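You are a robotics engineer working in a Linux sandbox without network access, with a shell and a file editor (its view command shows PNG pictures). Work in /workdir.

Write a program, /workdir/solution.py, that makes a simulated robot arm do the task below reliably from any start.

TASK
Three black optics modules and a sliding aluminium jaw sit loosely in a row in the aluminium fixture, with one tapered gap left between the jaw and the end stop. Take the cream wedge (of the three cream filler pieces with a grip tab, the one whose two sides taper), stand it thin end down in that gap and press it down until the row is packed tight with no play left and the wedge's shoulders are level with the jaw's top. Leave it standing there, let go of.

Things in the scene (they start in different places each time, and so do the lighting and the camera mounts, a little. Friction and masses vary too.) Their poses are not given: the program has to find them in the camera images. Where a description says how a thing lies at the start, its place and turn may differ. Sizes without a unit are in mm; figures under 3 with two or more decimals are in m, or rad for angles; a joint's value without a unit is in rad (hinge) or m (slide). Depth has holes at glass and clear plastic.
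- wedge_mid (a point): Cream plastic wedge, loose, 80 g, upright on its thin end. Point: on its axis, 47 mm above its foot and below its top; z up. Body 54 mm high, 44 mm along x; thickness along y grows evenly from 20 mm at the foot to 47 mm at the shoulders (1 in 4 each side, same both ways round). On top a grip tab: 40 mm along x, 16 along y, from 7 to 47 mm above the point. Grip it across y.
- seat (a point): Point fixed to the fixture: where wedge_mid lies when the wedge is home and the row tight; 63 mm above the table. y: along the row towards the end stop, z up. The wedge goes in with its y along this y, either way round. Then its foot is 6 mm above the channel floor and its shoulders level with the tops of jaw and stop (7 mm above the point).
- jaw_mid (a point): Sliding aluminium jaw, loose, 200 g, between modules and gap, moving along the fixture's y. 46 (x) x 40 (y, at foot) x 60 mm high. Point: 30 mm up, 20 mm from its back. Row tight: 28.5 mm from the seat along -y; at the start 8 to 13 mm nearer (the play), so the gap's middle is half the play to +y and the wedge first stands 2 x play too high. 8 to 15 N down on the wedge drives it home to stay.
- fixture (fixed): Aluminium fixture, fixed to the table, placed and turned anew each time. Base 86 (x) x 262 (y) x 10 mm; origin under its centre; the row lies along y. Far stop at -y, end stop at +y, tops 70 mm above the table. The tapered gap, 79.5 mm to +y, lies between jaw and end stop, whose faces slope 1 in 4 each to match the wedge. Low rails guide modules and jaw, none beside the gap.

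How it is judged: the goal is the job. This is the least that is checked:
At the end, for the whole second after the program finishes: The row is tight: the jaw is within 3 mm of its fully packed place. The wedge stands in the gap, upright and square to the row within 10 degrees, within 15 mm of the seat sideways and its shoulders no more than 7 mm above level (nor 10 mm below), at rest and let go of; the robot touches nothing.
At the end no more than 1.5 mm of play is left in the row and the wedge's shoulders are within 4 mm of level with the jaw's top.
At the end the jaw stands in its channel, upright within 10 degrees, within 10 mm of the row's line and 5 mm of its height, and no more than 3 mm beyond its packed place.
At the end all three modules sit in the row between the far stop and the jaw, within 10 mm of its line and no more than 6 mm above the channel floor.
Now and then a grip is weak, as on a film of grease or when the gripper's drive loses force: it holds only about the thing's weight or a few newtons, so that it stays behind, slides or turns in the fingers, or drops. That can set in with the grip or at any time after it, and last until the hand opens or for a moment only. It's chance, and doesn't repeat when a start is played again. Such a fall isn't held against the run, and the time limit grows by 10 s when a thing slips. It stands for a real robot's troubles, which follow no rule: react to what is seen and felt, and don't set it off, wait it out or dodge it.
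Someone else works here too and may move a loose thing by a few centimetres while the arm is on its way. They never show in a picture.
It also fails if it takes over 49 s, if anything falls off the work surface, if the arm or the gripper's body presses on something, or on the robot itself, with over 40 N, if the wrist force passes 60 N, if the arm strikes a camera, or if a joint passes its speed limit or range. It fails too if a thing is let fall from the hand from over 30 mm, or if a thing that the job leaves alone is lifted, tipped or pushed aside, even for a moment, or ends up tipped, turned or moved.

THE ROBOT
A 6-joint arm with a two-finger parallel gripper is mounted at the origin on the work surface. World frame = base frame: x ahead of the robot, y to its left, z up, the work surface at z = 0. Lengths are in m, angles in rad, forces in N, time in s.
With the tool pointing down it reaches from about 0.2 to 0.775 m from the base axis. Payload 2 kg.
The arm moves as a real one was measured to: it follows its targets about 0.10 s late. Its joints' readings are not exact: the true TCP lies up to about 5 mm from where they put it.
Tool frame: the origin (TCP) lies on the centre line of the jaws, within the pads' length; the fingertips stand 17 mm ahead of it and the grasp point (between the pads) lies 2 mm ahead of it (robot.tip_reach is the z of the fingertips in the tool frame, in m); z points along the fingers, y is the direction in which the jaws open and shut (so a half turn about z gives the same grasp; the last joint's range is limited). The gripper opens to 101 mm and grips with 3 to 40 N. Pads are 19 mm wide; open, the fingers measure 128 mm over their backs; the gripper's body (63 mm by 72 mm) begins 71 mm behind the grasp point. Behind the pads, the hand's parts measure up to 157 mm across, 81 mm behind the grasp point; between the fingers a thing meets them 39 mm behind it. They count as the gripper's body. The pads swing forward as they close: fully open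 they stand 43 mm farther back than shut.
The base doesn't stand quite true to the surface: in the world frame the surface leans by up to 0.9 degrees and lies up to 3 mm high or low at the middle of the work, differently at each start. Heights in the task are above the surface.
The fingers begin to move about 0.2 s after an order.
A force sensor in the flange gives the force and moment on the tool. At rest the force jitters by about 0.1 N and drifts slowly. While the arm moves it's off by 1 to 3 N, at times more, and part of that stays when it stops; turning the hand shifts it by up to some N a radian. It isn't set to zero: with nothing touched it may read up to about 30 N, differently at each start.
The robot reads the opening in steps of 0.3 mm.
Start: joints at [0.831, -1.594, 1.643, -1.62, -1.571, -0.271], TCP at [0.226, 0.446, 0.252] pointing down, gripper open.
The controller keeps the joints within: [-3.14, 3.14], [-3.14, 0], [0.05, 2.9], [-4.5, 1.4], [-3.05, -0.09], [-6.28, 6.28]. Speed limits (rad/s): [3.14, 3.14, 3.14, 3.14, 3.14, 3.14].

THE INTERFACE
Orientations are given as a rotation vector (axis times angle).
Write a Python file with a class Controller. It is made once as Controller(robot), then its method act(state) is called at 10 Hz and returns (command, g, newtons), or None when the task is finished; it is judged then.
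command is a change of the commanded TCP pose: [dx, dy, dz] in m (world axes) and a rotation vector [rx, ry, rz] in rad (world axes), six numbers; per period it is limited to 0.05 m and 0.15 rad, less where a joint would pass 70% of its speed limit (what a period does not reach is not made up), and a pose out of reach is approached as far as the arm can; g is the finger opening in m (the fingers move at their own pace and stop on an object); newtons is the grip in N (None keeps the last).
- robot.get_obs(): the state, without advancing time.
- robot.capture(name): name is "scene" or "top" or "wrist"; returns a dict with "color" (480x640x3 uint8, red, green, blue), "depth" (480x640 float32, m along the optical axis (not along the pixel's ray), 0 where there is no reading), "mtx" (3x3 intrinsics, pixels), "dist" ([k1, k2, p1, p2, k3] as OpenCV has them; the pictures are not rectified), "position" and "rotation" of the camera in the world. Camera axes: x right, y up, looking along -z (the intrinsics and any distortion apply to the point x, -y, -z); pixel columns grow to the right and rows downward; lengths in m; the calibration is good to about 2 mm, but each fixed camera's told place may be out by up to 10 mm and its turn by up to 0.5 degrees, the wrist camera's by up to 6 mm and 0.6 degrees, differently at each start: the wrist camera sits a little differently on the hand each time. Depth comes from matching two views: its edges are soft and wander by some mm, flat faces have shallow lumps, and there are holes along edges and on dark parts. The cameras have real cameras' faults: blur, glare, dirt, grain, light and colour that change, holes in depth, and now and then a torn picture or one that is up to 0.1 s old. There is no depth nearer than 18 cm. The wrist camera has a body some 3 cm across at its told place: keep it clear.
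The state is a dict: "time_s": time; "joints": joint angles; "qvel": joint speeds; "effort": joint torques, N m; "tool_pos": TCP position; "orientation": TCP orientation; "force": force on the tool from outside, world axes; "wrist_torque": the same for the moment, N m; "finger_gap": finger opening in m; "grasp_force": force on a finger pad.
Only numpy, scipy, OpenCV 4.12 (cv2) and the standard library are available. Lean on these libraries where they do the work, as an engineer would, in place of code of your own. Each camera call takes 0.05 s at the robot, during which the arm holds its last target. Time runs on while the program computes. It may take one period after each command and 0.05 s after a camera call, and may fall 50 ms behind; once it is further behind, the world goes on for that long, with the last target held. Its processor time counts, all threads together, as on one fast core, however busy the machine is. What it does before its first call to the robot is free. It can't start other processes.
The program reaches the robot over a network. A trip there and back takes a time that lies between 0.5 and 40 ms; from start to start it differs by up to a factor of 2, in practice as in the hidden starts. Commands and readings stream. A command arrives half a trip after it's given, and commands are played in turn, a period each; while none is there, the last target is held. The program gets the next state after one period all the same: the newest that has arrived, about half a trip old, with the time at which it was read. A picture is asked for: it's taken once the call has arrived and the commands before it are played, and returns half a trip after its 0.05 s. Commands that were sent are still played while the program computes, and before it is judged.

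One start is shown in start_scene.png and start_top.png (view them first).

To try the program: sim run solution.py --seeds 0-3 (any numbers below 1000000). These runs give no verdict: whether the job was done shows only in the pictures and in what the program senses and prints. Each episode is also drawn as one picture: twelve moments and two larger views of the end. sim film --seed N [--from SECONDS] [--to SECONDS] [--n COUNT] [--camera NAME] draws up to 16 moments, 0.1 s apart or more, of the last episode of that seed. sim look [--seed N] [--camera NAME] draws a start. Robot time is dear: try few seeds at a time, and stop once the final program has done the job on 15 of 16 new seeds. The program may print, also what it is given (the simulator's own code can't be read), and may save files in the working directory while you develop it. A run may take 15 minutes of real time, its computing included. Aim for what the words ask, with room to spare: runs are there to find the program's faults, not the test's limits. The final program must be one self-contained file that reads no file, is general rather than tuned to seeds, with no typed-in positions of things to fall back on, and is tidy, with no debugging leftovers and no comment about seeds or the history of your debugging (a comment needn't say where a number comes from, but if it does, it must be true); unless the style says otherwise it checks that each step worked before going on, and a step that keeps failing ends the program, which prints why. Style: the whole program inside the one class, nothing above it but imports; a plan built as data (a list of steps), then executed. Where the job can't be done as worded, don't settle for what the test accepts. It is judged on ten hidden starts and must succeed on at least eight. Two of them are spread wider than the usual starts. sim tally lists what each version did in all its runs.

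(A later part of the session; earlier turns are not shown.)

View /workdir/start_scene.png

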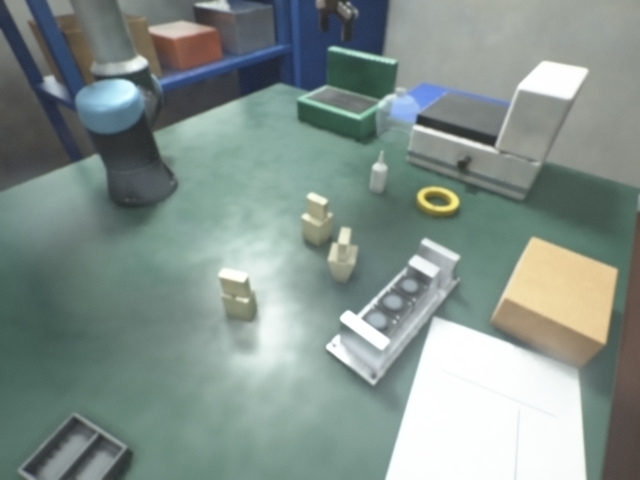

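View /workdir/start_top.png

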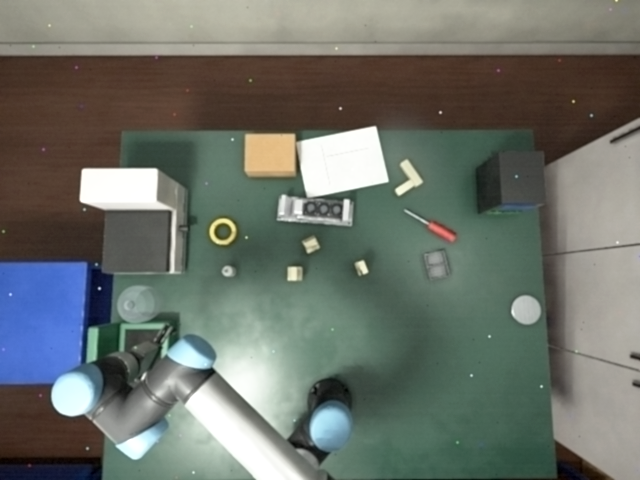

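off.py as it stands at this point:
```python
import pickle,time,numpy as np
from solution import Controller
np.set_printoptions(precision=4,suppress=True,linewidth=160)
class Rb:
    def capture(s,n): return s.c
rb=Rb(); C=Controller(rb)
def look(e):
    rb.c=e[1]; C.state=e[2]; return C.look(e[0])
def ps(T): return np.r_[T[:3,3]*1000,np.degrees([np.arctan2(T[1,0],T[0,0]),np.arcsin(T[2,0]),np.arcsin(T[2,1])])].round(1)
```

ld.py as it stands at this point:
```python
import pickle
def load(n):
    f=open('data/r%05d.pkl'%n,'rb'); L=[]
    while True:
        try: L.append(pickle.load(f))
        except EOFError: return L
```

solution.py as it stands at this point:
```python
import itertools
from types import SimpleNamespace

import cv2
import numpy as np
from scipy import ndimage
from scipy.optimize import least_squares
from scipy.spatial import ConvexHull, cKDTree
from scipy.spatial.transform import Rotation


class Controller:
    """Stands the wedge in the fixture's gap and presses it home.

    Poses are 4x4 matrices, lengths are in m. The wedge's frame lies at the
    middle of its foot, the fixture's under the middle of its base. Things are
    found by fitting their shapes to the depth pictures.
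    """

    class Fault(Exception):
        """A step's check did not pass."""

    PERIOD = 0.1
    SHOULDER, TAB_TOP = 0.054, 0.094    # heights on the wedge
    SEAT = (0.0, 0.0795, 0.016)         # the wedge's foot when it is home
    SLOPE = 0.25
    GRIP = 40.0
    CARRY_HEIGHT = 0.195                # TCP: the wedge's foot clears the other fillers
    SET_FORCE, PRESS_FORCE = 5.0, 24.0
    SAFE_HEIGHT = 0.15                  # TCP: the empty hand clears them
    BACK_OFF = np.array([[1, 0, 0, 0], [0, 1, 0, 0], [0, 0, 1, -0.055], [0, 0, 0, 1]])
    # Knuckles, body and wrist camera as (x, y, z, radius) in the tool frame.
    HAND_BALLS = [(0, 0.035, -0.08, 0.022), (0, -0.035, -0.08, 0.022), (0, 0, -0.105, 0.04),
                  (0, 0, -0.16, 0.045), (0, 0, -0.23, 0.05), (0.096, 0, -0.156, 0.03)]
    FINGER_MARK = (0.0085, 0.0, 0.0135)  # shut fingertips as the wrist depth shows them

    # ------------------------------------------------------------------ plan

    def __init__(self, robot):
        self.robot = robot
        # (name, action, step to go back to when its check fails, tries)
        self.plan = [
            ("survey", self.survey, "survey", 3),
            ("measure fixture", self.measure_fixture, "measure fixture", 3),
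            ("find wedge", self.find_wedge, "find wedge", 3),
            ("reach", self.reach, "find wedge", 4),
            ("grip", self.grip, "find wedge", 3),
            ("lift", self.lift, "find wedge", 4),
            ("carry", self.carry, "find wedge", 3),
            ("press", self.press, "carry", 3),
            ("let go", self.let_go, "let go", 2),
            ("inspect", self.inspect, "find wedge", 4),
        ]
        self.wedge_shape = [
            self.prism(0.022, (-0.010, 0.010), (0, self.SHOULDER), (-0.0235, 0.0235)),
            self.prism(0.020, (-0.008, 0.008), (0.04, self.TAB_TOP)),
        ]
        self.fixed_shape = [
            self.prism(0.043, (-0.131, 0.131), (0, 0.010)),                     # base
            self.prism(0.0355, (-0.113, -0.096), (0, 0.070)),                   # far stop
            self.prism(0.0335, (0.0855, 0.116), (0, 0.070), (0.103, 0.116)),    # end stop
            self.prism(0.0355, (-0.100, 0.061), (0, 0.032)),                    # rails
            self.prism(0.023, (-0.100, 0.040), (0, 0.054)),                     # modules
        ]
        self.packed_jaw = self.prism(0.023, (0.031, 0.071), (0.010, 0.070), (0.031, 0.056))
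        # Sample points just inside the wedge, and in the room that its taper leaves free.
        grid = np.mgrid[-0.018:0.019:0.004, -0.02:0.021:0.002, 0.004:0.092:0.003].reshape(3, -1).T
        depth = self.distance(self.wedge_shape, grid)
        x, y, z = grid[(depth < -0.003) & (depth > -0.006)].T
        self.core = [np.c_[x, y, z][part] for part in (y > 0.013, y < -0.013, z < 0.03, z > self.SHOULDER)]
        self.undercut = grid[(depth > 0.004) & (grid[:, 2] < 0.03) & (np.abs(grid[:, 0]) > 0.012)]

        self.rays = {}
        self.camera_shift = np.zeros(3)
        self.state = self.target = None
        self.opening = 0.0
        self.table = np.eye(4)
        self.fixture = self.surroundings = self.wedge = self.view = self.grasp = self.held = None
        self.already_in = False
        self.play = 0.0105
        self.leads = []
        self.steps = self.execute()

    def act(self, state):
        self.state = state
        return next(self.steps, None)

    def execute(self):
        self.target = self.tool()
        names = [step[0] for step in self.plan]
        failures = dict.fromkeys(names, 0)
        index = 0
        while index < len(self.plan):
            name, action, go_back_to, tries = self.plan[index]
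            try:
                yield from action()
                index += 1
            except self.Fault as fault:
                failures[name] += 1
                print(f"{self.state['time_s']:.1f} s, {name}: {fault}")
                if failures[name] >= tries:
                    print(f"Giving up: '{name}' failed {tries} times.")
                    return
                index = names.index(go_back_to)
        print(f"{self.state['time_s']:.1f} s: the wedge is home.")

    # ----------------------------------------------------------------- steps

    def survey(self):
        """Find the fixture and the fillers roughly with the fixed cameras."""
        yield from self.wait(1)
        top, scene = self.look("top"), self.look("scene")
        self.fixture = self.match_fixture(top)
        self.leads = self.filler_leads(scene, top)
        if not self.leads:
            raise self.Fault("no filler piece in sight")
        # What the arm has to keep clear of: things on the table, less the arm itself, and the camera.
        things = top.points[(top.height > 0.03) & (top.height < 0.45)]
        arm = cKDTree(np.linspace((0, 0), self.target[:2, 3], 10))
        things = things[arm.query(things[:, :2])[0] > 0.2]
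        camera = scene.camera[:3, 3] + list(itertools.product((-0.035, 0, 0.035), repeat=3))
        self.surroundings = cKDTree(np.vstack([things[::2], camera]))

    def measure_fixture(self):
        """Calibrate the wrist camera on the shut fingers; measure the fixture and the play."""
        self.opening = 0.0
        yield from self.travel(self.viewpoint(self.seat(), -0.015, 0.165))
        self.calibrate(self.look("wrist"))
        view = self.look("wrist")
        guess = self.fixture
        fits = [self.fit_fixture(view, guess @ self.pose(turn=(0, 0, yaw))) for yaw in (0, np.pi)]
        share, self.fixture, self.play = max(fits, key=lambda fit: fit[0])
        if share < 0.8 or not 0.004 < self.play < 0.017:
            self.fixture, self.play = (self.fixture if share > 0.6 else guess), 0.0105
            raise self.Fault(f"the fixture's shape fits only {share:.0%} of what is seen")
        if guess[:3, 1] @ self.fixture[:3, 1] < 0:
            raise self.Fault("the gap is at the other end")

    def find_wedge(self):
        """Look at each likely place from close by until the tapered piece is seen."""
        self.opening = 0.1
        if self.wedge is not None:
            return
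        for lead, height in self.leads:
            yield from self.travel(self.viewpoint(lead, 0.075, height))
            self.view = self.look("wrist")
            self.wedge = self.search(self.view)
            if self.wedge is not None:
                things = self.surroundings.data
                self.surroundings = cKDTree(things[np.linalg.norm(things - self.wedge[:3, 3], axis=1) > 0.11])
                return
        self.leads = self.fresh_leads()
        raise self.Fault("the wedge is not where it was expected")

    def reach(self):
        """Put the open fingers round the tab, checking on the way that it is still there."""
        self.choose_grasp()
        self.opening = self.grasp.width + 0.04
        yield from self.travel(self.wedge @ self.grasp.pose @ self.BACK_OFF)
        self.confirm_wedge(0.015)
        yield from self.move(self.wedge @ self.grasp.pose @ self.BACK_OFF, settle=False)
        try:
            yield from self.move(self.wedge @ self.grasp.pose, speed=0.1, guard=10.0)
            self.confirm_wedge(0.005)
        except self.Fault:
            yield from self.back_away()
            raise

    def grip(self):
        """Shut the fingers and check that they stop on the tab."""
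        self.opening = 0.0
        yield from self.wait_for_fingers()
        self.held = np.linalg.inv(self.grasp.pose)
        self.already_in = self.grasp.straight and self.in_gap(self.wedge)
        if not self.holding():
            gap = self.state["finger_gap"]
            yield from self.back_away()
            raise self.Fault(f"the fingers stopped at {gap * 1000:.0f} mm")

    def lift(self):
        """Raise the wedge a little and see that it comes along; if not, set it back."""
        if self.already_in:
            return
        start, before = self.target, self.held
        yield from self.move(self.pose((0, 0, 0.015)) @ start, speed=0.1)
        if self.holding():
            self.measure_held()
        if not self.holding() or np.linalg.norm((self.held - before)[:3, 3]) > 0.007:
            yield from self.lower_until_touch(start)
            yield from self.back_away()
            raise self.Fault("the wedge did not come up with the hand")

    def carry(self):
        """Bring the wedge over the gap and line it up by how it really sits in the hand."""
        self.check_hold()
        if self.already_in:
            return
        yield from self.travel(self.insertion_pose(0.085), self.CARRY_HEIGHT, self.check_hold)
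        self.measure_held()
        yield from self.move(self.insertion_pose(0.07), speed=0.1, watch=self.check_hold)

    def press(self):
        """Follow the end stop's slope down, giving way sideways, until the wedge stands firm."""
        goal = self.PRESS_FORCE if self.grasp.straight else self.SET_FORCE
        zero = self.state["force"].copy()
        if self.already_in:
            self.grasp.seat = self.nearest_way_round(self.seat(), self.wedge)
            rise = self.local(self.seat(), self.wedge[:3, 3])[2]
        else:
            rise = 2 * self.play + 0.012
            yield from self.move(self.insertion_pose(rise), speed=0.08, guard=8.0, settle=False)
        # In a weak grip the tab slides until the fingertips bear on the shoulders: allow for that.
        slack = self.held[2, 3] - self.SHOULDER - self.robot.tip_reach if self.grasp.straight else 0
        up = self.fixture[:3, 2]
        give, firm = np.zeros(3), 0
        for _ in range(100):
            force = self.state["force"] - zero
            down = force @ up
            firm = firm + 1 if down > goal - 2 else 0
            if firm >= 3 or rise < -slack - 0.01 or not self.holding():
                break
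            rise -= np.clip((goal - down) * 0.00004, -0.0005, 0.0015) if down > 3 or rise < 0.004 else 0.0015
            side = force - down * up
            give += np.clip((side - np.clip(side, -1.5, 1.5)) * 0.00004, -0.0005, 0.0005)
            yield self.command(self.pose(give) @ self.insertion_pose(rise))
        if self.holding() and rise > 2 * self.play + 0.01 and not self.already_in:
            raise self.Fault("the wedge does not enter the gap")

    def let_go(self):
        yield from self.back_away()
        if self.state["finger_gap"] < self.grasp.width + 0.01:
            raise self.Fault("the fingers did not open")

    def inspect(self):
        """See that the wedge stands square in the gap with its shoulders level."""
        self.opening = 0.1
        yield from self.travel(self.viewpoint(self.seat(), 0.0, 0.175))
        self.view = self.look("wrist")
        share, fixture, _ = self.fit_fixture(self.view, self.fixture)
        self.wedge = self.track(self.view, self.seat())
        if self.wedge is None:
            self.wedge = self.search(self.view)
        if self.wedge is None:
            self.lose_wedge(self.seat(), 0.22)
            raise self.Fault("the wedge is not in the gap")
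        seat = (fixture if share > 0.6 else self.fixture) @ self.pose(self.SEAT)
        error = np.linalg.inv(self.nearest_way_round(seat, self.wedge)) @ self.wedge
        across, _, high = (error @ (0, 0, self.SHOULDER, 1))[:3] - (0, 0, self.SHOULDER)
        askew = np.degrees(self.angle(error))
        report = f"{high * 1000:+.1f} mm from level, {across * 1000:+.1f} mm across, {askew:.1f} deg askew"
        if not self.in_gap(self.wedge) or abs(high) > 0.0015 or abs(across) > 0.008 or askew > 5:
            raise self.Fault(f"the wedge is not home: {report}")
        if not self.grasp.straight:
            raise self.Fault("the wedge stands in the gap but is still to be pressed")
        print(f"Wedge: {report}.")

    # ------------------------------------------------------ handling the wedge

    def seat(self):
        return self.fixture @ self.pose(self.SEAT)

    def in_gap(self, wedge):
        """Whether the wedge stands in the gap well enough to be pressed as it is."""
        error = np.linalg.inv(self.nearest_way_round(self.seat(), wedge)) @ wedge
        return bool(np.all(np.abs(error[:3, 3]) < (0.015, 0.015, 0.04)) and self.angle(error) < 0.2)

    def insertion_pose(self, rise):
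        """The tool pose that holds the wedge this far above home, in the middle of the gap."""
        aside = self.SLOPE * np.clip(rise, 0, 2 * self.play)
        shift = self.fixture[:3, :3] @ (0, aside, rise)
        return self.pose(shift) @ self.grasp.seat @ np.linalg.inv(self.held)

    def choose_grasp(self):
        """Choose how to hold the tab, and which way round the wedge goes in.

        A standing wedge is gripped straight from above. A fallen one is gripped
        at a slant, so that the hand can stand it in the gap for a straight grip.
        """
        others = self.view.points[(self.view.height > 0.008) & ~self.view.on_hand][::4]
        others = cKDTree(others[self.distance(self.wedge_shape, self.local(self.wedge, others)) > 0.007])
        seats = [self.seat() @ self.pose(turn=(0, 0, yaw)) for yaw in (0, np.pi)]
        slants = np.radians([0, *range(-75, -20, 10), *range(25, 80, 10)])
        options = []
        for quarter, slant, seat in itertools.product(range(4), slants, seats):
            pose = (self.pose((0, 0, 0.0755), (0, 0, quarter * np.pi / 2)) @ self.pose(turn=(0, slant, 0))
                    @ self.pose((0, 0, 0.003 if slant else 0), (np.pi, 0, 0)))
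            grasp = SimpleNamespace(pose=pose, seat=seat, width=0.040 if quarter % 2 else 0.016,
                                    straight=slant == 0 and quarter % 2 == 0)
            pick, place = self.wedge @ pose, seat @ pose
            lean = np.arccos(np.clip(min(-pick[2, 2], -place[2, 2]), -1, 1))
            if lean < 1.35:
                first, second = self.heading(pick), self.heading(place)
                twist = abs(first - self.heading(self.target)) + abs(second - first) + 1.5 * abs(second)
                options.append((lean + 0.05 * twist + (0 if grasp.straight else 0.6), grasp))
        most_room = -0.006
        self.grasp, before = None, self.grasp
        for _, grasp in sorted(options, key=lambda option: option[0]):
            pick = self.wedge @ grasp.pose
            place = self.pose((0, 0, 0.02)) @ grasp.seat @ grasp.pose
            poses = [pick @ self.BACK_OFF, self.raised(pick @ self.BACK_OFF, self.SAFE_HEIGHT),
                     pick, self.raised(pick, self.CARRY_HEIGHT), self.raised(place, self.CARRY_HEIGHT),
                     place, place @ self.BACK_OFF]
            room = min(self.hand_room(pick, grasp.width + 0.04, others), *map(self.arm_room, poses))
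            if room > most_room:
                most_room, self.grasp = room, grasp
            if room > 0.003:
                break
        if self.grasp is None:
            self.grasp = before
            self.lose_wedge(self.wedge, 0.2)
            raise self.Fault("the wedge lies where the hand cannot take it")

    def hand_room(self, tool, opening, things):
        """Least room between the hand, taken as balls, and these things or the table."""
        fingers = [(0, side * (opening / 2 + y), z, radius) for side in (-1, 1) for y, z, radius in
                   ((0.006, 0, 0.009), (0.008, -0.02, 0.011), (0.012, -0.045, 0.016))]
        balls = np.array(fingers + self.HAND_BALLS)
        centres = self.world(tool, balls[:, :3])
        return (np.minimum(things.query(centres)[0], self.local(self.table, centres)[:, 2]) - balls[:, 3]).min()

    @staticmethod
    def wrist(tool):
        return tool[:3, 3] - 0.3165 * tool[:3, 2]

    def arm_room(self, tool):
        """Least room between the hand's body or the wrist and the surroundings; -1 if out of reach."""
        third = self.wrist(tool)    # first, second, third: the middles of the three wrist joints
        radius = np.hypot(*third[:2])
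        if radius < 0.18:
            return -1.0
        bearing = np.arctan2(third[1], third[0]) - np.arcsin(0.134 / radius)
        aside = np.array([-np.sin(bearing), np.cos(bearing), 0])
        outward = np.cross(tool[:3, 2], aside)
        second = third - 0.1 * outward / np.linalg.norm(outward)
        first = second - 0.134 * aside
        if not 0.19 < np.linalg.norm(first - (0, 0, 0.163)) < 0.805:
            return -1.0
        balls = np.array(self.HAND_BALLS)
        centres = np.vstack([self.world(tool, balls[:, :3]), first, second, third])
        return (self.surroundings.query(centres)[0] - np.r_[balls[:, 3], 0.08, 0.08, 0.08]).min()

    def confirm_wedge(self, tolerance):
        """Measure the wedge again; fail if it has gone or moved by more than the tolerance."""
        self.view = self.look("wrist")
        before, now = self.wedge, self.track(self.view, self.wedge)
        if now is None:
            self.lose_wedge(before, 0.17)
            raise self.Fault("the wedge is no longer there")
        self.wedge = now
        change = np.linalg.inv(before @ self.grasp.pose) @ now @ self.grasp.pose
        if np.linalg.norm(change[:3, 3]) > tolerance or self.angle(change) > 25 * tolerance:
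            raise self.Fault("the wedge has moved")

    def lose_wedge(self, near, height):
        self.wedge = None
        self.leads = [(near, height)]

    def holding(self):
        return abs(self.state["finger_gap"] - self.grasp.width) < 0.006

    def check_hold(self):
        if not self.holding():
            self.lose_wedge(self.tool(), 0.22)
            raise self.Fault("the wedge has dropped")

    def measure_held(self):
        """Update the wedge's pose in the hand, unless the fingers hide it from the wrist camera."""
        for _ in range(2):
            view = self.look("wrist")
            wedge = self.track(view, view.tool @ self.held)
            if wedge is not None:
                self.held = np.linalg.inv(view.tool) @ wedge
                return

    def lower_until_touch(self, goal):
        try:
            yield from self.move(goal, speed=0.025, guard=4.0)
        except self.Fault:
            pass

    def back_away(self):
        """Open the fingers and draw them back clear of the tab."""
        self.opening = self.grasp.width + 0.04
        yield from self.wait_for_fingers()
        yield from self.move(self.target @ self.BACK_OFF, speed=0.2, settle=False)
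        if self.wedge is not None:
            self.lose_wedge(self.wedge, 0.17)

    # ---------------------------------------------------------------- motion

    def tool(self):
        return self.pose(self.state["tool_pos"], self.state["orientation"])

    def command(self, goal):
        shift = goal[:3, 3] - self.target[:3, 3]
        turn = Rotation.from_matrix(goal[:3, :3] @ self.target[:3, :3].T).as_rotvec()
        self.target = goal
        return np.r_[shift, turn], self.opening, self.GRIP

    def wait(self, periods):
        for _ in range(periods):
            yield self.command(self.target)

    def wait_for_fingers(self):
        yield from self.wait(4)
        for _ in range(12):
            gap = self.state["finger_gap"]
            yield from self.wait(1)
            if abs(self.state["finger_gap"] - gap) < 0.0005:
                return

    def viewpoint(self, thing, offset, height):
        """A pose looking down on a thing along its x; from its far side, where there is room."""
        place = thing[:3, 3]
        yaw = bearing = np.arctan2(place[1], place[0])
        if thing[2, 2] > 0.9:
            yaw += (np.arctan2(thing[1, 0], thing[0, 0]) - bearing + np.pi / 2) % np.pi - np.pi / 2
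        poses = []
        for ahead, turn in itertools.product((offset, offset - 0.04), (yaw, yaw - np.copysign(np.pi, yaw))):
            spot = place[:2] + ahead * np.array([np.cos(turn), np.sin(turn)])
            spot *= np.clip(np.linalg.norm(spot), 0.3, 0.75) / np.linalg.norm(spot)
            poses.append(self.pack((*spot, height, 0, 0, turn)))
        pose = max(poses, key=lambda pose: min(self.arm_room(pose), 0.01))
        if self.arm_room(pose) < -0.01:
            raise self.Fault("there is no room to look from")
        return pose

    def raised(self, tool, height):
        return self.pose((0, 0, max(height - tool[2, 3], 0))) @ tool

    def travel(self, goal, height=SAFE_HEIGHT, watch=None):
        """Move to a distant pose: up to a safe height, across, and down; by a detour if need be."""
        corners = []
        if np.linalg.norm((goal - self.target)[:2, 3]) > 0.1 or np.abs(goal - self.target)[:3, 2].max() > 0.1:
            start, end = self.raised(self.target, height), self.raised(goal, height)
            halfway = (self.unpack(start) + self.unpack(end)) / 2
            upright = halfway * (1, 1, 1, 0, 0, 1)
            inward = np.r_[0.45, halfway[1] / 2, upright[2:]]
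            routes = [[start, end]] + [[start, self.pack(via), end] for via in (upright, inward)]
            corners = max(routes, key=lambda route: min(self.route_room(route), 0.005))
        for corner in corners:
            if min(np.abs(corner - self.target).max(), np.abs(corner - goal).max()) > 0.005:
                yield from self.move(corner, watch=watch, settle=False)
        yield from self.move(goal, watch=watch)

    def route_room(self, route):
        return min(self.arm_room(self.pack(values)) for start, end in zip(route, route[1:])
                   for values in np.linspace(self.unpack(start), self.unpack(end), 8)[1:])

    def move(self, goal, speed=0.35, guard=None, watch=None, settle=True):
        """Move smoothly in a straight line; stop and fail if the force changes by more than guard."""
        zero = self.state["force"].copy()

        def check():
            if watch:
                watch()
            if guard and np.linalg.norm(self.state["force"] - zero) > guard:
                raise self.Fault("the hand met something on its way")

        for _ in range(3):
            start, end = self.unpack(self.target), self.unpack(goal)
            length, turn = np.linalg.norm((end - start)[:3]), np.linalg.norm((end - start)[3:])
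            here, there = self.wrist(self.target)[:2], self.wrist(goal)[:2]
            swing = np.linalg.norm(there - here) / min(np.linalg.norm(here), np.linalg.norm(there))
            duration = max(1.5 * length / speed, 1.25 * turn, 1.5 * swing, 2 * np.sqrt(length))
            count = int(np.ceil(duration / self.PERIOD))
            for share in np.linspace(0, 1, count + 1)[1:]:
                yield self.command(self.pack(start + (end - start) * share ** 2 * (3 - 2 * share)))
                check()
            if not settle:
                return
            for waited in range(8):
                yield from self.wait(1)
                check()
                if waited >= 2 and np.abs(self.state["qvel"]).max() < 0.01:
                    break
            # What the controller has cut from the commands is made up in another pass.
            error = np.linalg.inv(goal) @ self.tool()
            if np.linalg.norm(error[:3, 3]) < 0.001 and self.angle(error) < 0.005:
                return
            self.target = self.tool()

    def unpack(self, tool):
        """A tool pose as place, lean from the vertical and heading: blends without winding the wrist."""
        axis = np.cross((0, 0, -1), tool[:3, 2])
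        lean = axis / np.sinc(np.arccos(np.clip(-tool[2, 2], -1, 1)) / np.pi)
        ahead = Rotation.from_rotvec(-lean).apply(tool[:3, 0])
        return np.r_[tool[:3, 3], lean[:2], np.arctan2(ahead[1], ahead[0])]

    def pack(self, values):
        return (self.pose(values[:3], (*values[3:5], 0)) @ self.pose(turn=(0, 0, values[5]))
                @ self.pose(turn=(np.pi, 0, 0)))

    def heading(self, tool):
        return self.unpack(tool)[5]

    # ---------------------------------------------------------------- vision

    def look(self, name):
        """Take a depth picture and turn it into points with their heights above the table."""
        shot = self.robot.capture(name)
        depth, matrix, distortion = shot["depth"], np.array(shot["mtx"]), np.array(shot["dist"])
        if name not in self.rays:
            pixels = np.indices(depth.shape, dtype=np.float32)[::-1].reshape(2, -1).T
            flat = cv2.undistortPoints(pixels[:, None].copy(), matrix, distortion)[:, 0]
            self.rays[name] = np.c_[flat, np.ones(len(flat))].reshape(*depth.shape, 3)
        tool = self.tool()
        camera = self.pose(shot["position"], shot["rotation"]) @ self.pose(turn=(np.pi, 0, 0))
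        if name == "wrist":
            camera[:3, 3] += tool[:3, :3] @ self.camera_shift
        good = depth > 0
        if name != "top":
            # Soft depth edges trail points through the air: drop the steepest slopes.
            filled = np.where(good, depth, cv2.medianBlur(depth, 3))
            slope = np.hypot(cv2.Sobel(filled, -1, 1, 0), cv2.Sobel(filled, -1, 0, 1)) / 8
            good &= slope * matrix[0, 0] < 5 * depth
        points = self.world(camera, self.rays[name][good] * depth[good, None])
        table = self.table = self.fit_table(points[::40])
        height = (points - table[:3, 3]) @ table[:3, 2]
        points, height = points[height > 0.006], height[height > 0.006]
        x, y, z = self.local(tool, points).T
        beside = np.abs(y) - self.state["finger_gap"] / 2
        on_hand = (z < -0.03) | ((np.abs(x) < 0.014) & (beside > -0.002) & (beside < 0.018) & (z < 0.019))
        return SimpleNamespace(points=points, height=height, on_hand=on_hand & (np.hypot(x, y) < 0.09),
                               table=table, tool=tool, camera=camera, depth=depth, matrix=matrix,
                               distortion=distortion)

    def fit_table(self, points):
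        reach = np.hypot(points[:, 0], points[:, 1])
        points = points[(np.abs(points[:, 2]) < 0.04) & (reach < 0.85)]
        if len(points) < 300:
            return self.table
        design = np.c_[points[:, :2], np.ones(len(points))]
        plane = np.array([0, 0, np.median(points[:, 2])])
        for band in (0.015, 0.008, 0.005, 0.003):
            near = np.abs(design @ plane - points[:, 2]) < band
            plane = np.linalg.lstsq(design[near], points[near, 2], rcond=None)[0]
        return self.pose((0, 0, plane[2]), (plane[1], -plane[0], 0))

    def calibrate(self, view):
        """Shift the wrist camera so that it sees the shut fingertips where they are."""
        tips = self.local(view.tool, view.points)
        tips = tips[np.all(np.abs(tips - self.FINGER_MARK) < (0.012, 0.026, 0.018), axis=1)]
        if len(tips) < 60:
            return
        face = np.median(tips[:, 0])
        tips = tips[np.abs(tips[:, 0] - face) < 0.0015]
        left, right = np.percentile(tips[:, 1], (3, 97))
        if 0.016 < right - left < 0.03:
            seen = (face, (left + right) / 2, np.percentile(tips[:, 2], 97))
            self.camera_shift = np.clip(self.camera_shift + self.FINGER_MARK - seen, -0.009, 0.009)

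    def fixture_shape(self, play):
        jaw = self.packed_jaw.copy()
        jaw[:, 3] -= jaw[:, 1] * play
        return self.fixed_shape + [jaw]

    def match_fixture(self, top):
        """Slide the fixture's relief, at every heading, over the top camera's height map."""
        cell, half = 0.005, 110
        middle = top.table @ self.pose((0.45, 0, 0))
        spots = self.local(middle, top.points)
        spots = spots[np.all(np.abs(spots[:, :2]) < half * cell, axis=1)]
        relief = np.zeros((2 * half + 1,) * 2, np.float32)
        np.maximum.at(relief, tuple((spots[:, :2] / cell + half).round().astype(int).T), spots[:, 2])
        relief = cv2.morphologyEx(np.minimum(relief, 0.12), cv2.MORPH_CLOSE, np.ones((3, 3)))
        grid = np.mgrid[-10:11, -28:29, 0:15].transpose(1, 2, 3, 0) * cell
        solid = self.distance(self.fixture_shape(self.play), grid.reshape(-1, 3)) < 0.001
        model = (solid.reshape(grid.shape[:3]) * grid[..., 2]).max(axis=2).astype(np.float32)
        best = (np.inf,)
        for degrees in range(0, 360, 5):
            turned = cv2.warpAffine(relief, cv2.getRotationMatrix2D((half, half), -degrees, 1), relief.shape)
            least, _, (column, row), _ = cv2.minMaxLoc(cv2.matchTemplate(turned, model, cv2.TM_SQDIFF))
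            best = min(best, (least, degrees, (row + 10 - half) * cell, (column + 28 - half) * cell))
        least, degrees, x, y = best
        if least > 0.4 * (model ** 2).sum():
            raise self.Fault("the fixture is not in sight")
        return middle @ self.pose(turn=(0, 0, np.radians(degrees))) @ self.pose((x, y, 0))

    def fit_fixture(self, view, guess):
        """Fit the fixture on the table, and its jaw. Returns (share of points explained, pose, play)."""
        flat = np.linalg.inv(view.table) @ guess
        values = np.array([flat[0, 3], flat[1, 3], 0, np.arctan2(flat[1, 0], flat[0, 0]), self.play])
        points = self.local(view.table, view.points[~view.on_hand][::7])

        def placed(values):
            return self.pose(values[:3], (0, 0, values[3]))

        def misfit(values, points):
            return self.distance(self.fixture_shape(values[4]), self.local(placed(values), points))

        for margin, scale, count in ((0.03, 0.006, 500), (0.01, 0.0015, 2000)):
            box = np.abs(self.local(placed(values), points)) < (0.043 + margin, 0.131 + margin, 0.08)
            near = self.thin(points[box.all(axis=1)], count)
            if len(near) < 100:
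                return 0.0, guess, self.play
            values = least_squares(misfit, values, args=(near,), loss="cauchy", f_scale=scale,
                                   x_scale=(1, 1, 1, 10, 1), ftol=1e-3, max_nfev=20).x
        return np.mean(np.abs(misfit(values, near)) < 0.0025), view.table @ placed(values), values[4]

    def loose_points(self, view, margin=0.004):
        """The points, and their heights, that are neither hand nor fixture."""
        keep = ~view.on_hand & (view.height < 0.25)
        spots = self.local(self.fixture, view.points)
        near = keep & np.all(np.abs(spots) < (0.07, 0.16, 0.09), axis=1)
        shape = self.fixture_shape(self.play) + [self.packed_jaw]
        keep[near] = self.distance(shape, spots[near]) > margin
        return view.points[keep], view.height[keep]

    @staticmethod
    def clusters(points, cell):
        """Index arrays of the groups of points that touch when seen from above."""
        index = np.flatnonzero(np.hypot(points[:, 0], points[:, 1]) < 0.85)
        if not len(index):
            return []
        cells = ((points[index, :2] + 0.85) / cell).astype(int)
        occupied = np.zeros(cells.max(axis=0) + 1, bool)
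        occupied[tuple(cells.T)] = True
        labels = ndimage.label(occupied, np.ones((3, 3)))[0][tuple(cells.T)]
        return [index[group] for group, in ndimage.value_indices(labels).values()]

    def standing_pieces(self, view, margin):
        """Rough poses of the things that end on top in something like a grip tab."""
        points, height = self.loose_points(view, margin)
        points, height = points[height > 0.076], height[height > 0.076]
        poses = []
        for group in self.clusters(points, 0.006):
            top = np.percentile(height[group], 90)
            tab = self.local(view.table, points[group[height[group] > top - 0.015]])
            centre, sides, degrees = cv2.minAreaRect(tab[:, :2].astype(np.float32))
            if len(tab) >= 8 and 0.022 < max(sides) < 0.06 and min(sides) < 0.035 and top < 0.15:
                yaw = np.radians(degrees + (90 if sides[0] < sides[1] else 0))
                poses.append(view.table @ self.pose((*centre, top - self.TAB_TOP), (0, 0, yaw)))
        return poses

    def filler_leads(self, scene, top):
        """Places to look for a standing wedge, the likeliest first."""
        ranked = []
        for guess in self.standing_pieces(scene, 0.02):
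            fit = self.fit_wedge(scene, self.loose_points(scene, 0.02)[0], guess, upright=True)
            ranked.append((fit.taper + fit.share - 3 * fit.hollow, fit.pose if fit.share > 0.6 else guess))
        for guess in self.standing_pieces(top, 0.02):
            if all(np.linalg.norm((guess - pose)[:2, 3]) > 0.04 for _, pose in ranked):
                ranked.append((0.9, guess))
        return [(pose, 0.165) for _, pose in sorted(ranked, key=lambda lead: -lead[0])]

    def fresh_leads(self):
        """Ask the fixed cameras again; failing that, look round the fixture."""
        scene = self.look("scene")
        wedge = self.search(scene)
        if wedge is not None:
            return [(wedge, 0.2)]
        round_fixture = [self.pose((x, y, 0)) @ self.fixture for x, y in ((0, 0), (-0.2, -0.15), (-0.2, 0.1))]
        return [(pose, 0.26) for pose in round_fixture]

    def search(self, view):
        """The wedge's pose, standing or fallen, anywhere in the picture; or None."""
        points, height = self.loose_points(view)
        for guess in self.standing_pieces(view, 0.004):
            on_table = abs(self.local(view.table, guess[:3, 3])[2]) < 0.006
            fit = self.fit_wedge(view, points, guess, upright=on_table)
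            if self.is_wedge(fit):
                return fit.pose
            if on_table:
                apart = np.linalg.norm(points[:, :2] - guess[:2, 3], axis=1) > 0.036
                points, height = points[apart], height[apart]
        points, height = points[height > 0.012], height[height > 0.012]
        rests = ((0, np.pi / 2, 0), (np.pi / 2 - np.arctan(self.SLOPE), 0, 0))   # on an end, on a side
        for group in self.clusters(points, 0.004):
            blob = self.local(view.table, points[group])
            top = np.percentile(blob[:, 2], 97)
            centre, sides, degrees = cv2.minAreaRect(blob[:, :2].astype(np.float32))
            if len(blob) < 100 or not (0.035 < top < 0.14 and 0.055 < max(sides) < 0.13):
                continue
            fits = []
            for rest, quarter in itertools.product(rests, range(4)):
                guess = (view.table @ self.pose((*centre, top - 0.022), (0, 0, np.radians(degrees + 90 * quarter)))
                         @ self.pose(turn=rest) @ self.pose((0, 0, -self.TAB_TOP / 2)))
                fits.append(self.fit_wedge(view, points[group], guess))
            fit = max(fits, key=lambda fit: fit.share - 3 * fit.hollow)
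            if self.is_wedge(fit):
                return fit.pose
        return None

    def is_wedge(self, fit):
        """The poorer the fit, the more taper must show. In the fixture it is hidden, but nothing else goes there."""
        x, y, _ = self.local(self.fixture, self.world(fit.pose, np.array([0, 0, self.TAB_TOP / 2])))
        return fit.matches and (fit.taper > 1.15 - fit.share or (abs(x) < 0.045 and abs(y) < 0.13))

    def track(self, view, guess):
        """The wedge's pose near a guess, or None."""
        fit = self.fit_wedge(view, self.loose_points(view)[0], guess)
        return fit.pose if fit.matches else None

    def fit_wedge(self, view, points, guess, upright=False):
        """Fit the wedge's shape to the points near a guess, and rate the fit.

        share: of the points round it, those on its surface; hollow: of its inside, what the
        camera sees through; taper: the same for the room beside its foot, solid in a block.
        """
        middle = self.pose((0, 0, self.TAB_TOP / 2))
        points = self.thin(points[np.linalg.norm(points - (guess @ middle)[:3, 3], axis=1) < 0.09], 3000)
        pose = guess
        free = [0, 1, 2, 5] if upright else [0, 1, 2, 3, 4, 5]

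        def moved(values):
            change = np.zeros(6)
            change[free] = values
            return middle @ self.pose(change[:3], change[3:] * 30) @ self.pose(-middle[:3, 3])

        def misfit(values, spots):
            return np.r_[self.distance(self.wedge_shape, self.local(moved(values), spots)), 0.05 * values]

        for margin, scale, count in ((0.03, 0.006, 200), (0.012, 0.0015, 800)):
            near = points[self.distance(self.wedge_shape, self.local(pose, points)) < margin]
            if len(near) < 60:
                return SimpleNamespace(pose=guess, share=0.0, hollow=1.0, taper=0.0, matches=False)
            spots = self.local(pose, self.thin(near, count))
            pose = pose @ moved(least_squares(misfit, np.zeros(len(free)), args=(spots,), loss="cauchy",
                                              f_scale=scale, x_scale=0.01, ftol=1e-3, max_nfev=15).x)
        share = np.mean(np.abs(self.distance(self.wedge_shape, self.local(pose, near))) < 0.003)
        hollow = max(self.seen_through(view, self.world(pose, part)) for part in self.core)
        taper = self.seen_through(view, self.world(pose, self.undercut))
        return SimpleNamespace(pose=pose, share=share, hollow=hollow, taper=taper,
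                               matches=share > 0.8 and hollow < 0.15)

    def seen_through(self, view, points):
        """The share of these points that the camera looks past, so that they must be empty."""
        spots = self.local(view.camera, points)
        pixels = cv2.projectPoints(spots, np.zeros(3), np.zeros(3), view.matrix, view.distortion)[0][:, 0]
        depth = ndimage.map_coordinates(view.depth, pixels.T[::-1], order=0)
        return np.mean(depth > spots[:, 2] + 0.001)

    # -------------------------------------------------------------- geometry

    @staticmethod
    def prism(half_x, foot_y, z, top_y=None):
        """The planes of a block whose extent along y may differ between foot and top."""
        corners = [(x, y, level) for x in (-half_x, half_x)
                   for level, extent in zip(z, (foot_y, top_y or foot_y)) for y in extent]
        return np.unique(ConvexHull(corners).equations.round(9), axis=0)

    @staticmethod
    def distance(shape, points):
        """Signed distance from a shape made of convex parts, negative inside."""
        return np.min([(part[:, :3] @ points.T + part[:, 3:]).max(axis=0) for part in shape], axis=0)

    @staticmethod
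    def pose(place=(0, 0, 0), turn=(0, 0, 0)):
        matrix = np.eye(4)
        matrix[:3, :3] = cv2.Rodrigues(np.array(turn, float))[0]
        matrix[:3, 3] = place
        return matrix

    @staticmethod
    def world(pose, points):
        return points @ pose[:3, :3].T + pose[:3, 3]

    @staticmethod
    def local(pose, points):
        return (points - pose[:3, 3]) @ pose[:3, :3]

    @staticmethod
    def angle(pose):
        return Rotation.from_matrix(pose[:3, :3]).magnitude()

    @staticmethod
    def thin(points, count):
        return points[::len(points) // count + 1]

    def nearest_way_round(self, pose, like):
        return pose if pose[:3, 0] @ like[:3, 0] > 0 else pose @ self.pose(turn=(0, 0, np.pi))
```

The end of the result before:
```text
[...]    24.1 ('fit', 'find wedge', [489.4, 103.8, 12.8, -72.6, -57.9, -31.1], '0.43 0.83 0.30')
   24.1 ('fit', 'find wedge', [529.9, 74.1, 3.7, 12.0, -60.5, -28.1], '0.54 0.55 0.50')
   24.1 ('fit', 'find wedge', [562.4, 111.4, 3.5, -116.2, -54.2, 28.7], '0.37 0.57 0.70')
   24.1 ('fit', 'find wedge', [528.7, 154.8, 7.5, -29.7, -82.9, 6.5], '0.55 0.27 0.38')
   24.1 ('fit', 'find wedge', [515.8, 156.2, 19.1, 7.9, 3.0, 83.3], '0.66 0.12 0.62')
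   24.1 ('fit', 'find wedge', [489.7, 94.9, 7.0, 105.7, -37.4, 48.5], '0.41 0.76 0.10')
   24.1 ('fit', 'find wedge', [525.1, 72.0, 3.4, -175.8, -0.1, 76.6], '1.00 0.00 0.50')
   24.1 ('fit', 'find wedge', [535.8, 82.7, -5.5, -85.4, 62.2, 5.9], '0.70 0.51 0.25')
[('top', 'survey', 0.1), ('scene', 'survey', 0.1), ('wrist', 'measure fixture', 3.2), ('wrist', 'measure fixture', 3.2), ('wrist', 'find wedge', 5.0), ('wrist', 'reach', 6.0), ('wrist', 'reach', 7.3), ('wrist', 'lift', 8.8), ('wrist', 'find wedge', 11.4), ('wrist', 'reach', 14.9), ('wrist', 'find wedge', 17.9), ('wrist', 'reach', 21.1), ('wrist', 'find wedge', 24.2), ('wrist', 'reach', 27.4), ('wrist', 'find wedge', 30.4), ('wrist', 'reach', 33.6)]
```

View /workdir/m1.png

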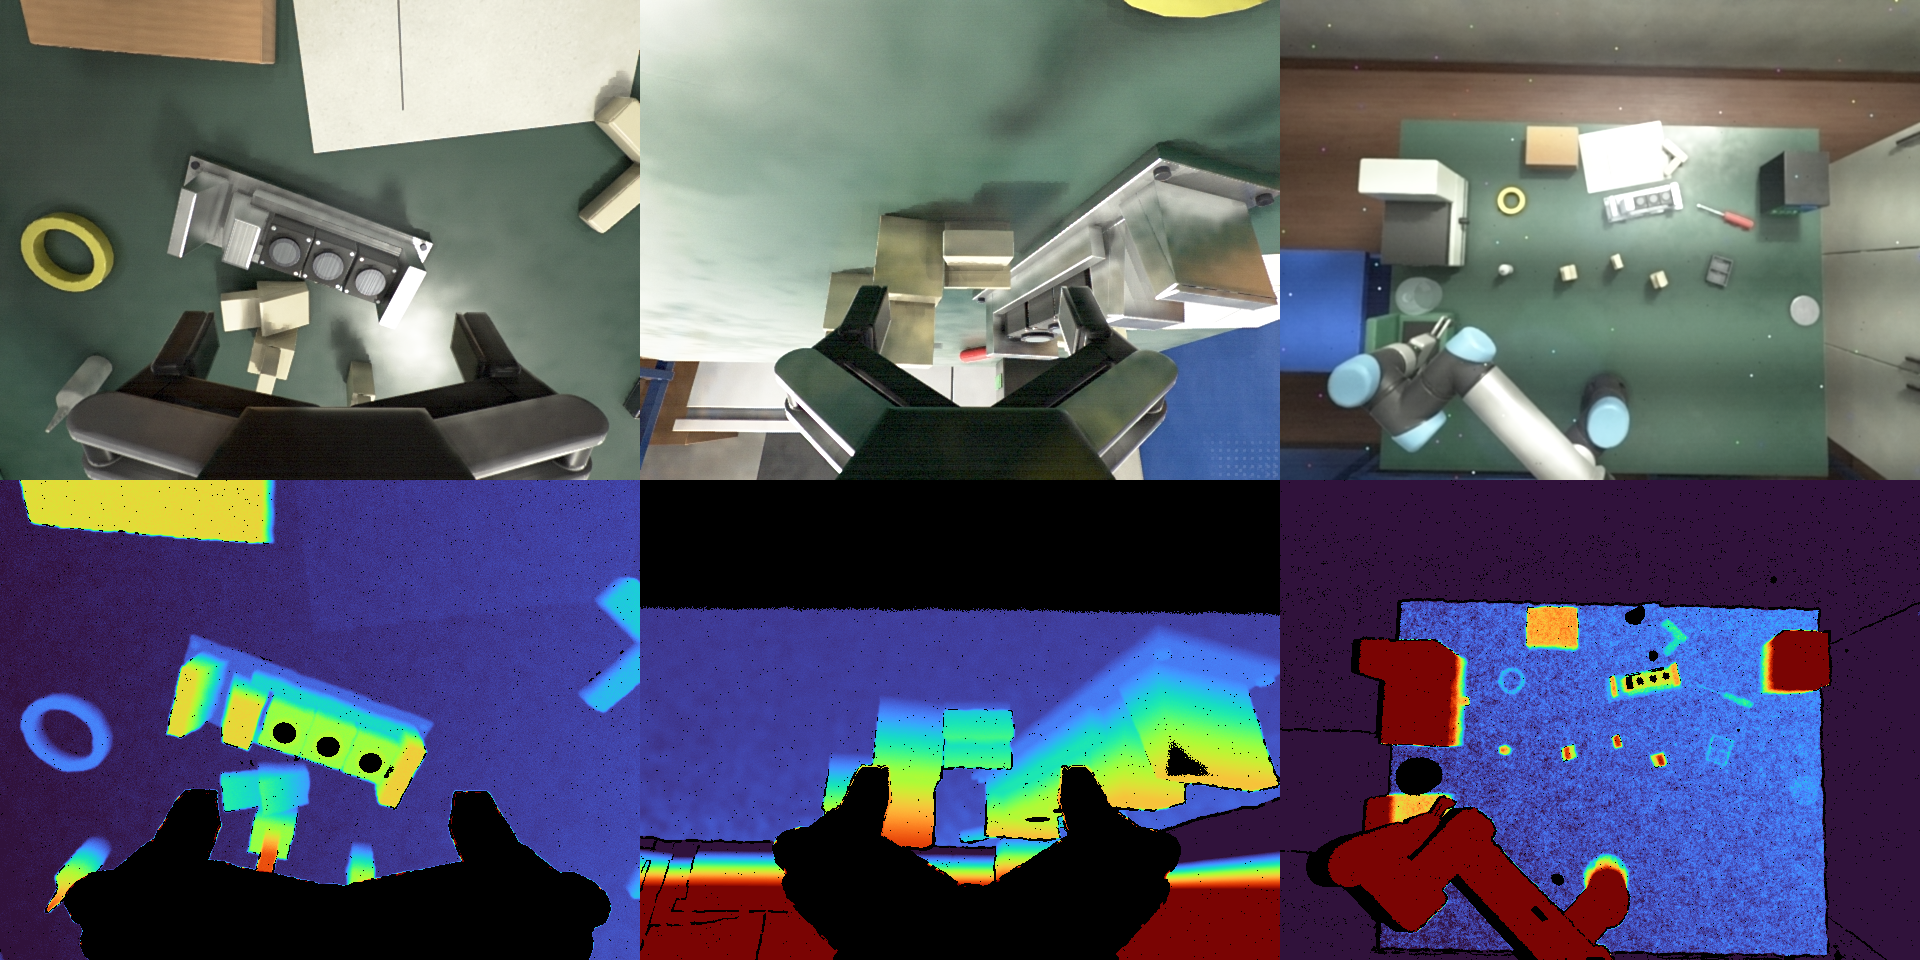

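```bash
cd /workdir; python3 - <<'E'
s=open('solution.py').read()
def rep(a,b,n=1):
    global s
    assert s.count(a)>=1,a
    s=s.replace(a,b)
def between(a,b,new):
    global s
    i=s.index(a); j=s.index(b,i); s=s[:i]+new+s[j:]
rep("CARRY_HEIGHT = 0.195","CARRY_HEIGHT = 0.205")
# tracking: close fit first
between("    def track(self","        \"\"\"Fit the wedge's shape",'''    def track(self, view, guess):
        """The wedge's pose near a guess, or None. The narrow fit is not misled by close neighbours."""
        points = self.loose_points(view)[0]
        for stages in (self.NARROW_FIT, self.WIDE_FIT):
            fit = self.fit_wedge(view, points, guess, stages)
            if fit.matches:
                return fit.pose
        return None

    def fit_wedge(self, view, points, guess, stages=WIDE_FIT, upright=False):
''')
rep("for margin, scale, count in ((0.03, 0.006, 200), (0.012, 0.0015, 800)):","for margin, scale, count in stages:")
rep('''    FINGER_MARK =''','''    # Stages of a fit: (points within this of the shape, scale of the robust loss, how many points).
    WIDE_FIT = ((0.03, 0.006, 200), (0.012, 0.0015, 800))
    NARROW_FIT = ((0.007, 0.002, 300), (0.007, 0.0015, 800))
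    FINGER_MARK =''')
# fixture from both fixed cameras
rep('''        self.fixture = self.match_fixture(top)
''','''        matches = sorted((self.match_fixture(view) for view in (top, scene)), key=lambda match: match[0])
        if matches[0][0] > 0.4:
            raise self.Fault("the fixture is not in sight")
        self.fixture, self.other_guess = (pose for _, pose in matches)
''')
rep('''    def match_fixture(self, top):
        """Slide the fixture's relief, at every heading, over the top camera's height map."""''','''    def match_fixture(self, view):
        """Slide the fixture's relief, at every heading, over a height map. Returns (misfit, pose)."""''')
rep("middle = top.table @","middle = view.table @")
rep("self.local(middle, top.points)","self.local(middle, view.points)")
between("        if least > 0.4 *","    def fit_fixture",'''        pose = middle @ self.pose(turn=(0, 0, np.radians(degrees))) @ self.pose((x, y, 0))
        return least / (model ** 2).sum(), pose

''')
between('        self.calibrate(self.look("wrist"))',"    def find_wedge",'''        if not any(self.calibrate(self.look("wrist")) for _ in range(3)):
            print("The fingertips do not show: going on with the wrist camera's told place.")
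        view, guess = self.look("wrist"), self.fixture
        fits = [self.fit_fixture(view, guess @ self.pose(turn=(0, 0, yaw))) for yaw in (0, np.pi)]
        share, fixture, play = max(fits, key=lambda fit: fit[0])
        if share < 0.8:
            self.fixture, self.other_guess = self.other_guess, guess
            raise self.Fault(f"the fixture's shape fits only {share:.0%} of what is seen")
        self.fixture, self.play = fixture, np.clip(play, 0.006, 0.016)
        if guess[:3, 1] @ fixture[:3, 1] < 0:
            raise self.Fault("the gap is at the other end")

''')
rep("self.fixture = self.surroundings = self.wedge = self.view = self.grasp = self.held = None","self.fixture = self.other_guess = self.surroundings = None\n        self.view = self.wedge = self.grasp = self.held = None")
between("        if len(tips) < 60:","    def fixture_shape",'''        if len(tips) < 60:
            return False
        face = np.median(tips[:, 0])
        tips = tips[np.abs(tips[:, 0] - face) < 0.0015]
        if len(tips) < 60:
            return False
        left, right = np.percentile(tips[:, 1], (3, 97))
        if not 0.02 < right - left < 0.03:
            return False
        seen = (face, (left + right) / 2, np.percentile(tips[:, 2], 97))
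        self.camera_shift = np.clip(self.camera_shift + self.FINGER_MARK - seen, -0.009, 0.009)
        return True

''')
rep("see the shut fingertips","see the shut fingertips") if False else None
rep('where they are."""','where they are, if it sees them."""')
# leads
rep('''        return [(pose, 0.165) for _, pose in sorted(ranked, key=lambda lead: -lead[0])]''',
'''        return [(pose, 0.165) for _, pose in sorted(ranked, key=lambda lead: -lead[0])
                if abs(self.local(top.table, pose[:3, 3])[2]) < 0.025]''')
rep("index = np.flatnonzero(np.hypot(points[:, 0], points[:, 1]) < 0.85)","index = np.flatnonzero((np.hypot(points[:, 0], points[:, 1]) < 0.85) & (points[:, 0] > 0.15))")
rep('''groups of points that touch when seen from above''','''groups of points, in front of the robot, that touch when seen from above''')
rep('''        for lead, height in self.leads:
''','''        while self.leads:
            lead, height = self.leads.pop(0)
''')
# grip and lift checks
between("        if not self.holding():\n            gap =","    def carry",'''        if not self.holding() or self.grip_is_weak():
            gap, force = self.state["finger_gap"], self.state["grasp_force"]
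            yield from self.back_away()
            raise self.Fault(f"the fingers stopped at {gap * 1000:.0f} mm with {force:.0f} N")

    def lift(self):
        """Raise the wedge a little and see that it comes along; if not, set it back."""
        if self.already_in:
            return
        start, before = self.target, self.held
        yield from self.move(self.pose((0, 0, 0.015)) @ start, speed=0.1)
        seen = self.measure_held()
        slide = self.target[:3, :3] @ (self.held - before)[:3, 3]
        slipped = slide[2] < -0.003 or np.linalg.norm(slide) > 0.01 or (self.grasp.straight and not seen)
        if slipped or not self.holding() or self.grip_is_weak():
            yield from self.lower_until_touch(start)
            yield from self.back_away()
            raise self.Fault("the grip does not hold the wedge")

''')
rep('''    def check_hold''','''    def grip_is_weak(self):
        return self.state["grasp_force"] < self.GRIP / 4

    def check_hold''')
rep('''unless the fingers hide it from the wrist camera."""''','''if the wrist camera can make it out."""''')
rep('''@ wedge
                return

''','''@ wedge
                return True
        return False

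''')
rep('''            self.grasp.seat = self.nearest_way_round(self.seat(), self.wedge)
            rise = self.local(self.seat(), self.wedge[:3, 3])[2]
''','''            rise = self.local(self.seat(), self.wedge[:3, 3])[2]
            self.grasp.seat = self.pose(-self.above_home(rise)) @ self.target @ self.held
''')
rep("speed=0.08, guard=8.0, settle=False)","speed=0.08, guard=8.0,\n                                 watch=self.check_hold, settle=False)")
between("    def insertion_pose","    def choose_grasp",'''    def above_home(self, rise):
        """The shift from home of a wedge that stands this much too high in the middle of the gap."""
        return self.fixture[:3, :3] @ (0, self.SLOPE * np.clip(rise, 0, 2 * self.play), rise)

    def insertion_pose(self, rise):
        """The tool pose that holds the wedge this far above home."""
        return self.pose(self.above_home(rise)) @ self.grasp.seat @ np.linalg.inv(self.held)

''')
rep("(0.015, 0.015, 0.04)) and self.angle(error) < 0.2","(0.007, 0.012, 0.04)) and self.angle(error) < 0.08")
between("        across, _, high","        report",'''        across, _, high = error[:3, 3]
        askew = np.degrees(self.angle(error))
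''')
rep("if not self.in_gap(self.wedge) or abs(high) > 0.0015 or abs(across) > 0.008 or askew > 5:","if not self.in_gap(self.wedge) or not -0.003 < high < 0.0015:")
rep('''        if np.linalg.norm((goal - self.target)[:2, 3]) > 0.1 or np.abs(goal - self.target)[:3, 2].max() > 0.1:
''','''        far = np.linalg.norm((goal - self.target)[:2, 3]) > 0.1 or np.abs(goal - self.target)[:3, 2].max() > 0.1
        if far or min(goal[2, 3], self.target[2, 3]) < height - 0.035:
''')
open('solution.py','w').write(s)
E
cat > t4.py <<'E'
from off import *
from ld import load
import glob,re
for f in sorted(glob.glob('data/r?????.pkl')):
    n=int(f[6:11]); L=load(n)
    S=[e[1:] for e in L if e[0]=='shot'] if len(L)>1 else L[0][0]
    C=Controller(rb); import off; off.C=C
    top,scene=look(S[0]),look(S[1])
    m=[C.match_fixture(v) for v in (top,scene)]
    C.fixture=min(m,key=lambda a:a[0])[1]
    print(n,[(round(float(a),2),ps(b)[[0,1,3]].tolist()) for a,b in m],ps(S[-1][5])[[0,1,3]],[ps(p)[:2].round().tolist() for p,h in C.filler_leads(scene,top)])
    v=look(S[2]); t=C.local(v.tool,v.points); t=t[np.all(abs(t-C.FINGER_MARK)<(.012,.026,.018),1)]; t=t[abs(t[:,0]-np.median(t[:,0]))<.0015]
    print('     tips',len(t),np.ptp(np.percentile(t[:,1],(3,97))).round(4),C.calibrate(v), end=' track:')
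    for e in S[3:]:
        if e[3]=='reach':
            C.camera_shift,C.fixture,C.play=e[4],e[5],e[8]; w=C.track(look(e),e[6]); print(None if w is None else round(np.linalg.norm((w-e[6])[:3,3])*1e3,1),end=' ')
    print()
E
OMP_NUM_THREADS=1 python3 t4.py
```

```text
1517 [(0.11, [657.6, 141.1, -10.0]), (0.15, [660.8, 130.4, -10.0])] [651.  137.8 -11.2] [[426.0, 63.0], [239.0, 631.0], [439.0, 191.0], [417.0, -136.0]]
     tips 261 0.0214 True track:0.8 0.2 5.8 0.3 0.4 0.4 
18354 [(0.14, [635.7, -60.1, -15.0]), (0.15, [637.7, -58.5, -10.0])] [630.4 -56.9 -11.8] [[532.0, 56.0], [242.0, 574.0], [245.0, 627.0], [459.0, -166.0], [442.0, -33.0]]
     tips 667 0.0225 True track:0.5 1.1 
26813 [(0.13, [625.2, -14.8, 10.0]), (0.13, [635.1, -13.1, 10.0])] [619.4  -8.3   9.9] [[469.0, 27.0], [418.0, -54.0], [239.0, 595.0], [242.0, 641.0], [497.0, -135.0]]
     tips 381 0.0217 True track:0.4 2.0 4.2 0.5 0.2 0.3 
33485 [(0.11, [597.7, -26.1, -10.0]), (0.14, [597.7, -26.1, -10.0])] [593.2 -22.7  -9. ] [[471.0, 176.0], [240.0, 608.0], [422.0, -164.0], [436.0, -21.0]]
     tips 416 0.0219 True track:1.0 0.4 3.0 0.7 0.5 0.5 
37307 [(0.12, [595.7, 80.0, -15.0]), (0.18, [608.9, 71.3, -15.0])] [605.4  81.7 -16.1] [[537.0, -168.0], [482.0, 102.0], [391.0, 335.0], [412.0, -6.0]]
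     tips 641 0.0226 True track:0.2 1.8 None 7.6 7.3 7.6 
37751 [(0.13, [654.7, -9.6, 10.0]), (0.12, [640.0, -12.2, 10.0])] [642.6  -7.5   9.8] [[525.0, -144.0], [238.0, 647.0], [244.0, 578.0], [462.0, 42.0], [445.0, 178.0]]
     tips 361 0.0224 True track:2.2 0.6 1.3 0.6 
44497 [(0.23, [659.1, -104.4, -165.0]), (0.13, [661.7, -114.1, 15.0])] [ 659.6 -113.2   12.5] [[394.0, -162.0], [821.0, 170.0], [409.0, 139.0], [450.0, -21.0]]
     tips 439 0.0219 True track:0.7 0.5 0.3 0.8 
52905 [(0.14, [597.4, 116.2, -10.0]), (0.19, [590.7, 107.2, -10.0])] [586.2 111.4  -8.2] [[431.0, 133.0], [450.0, -132.0], [492.0, 179.0]]
     tips 282 0.0218 True track:0.6 0.4 1.4 0.3
```

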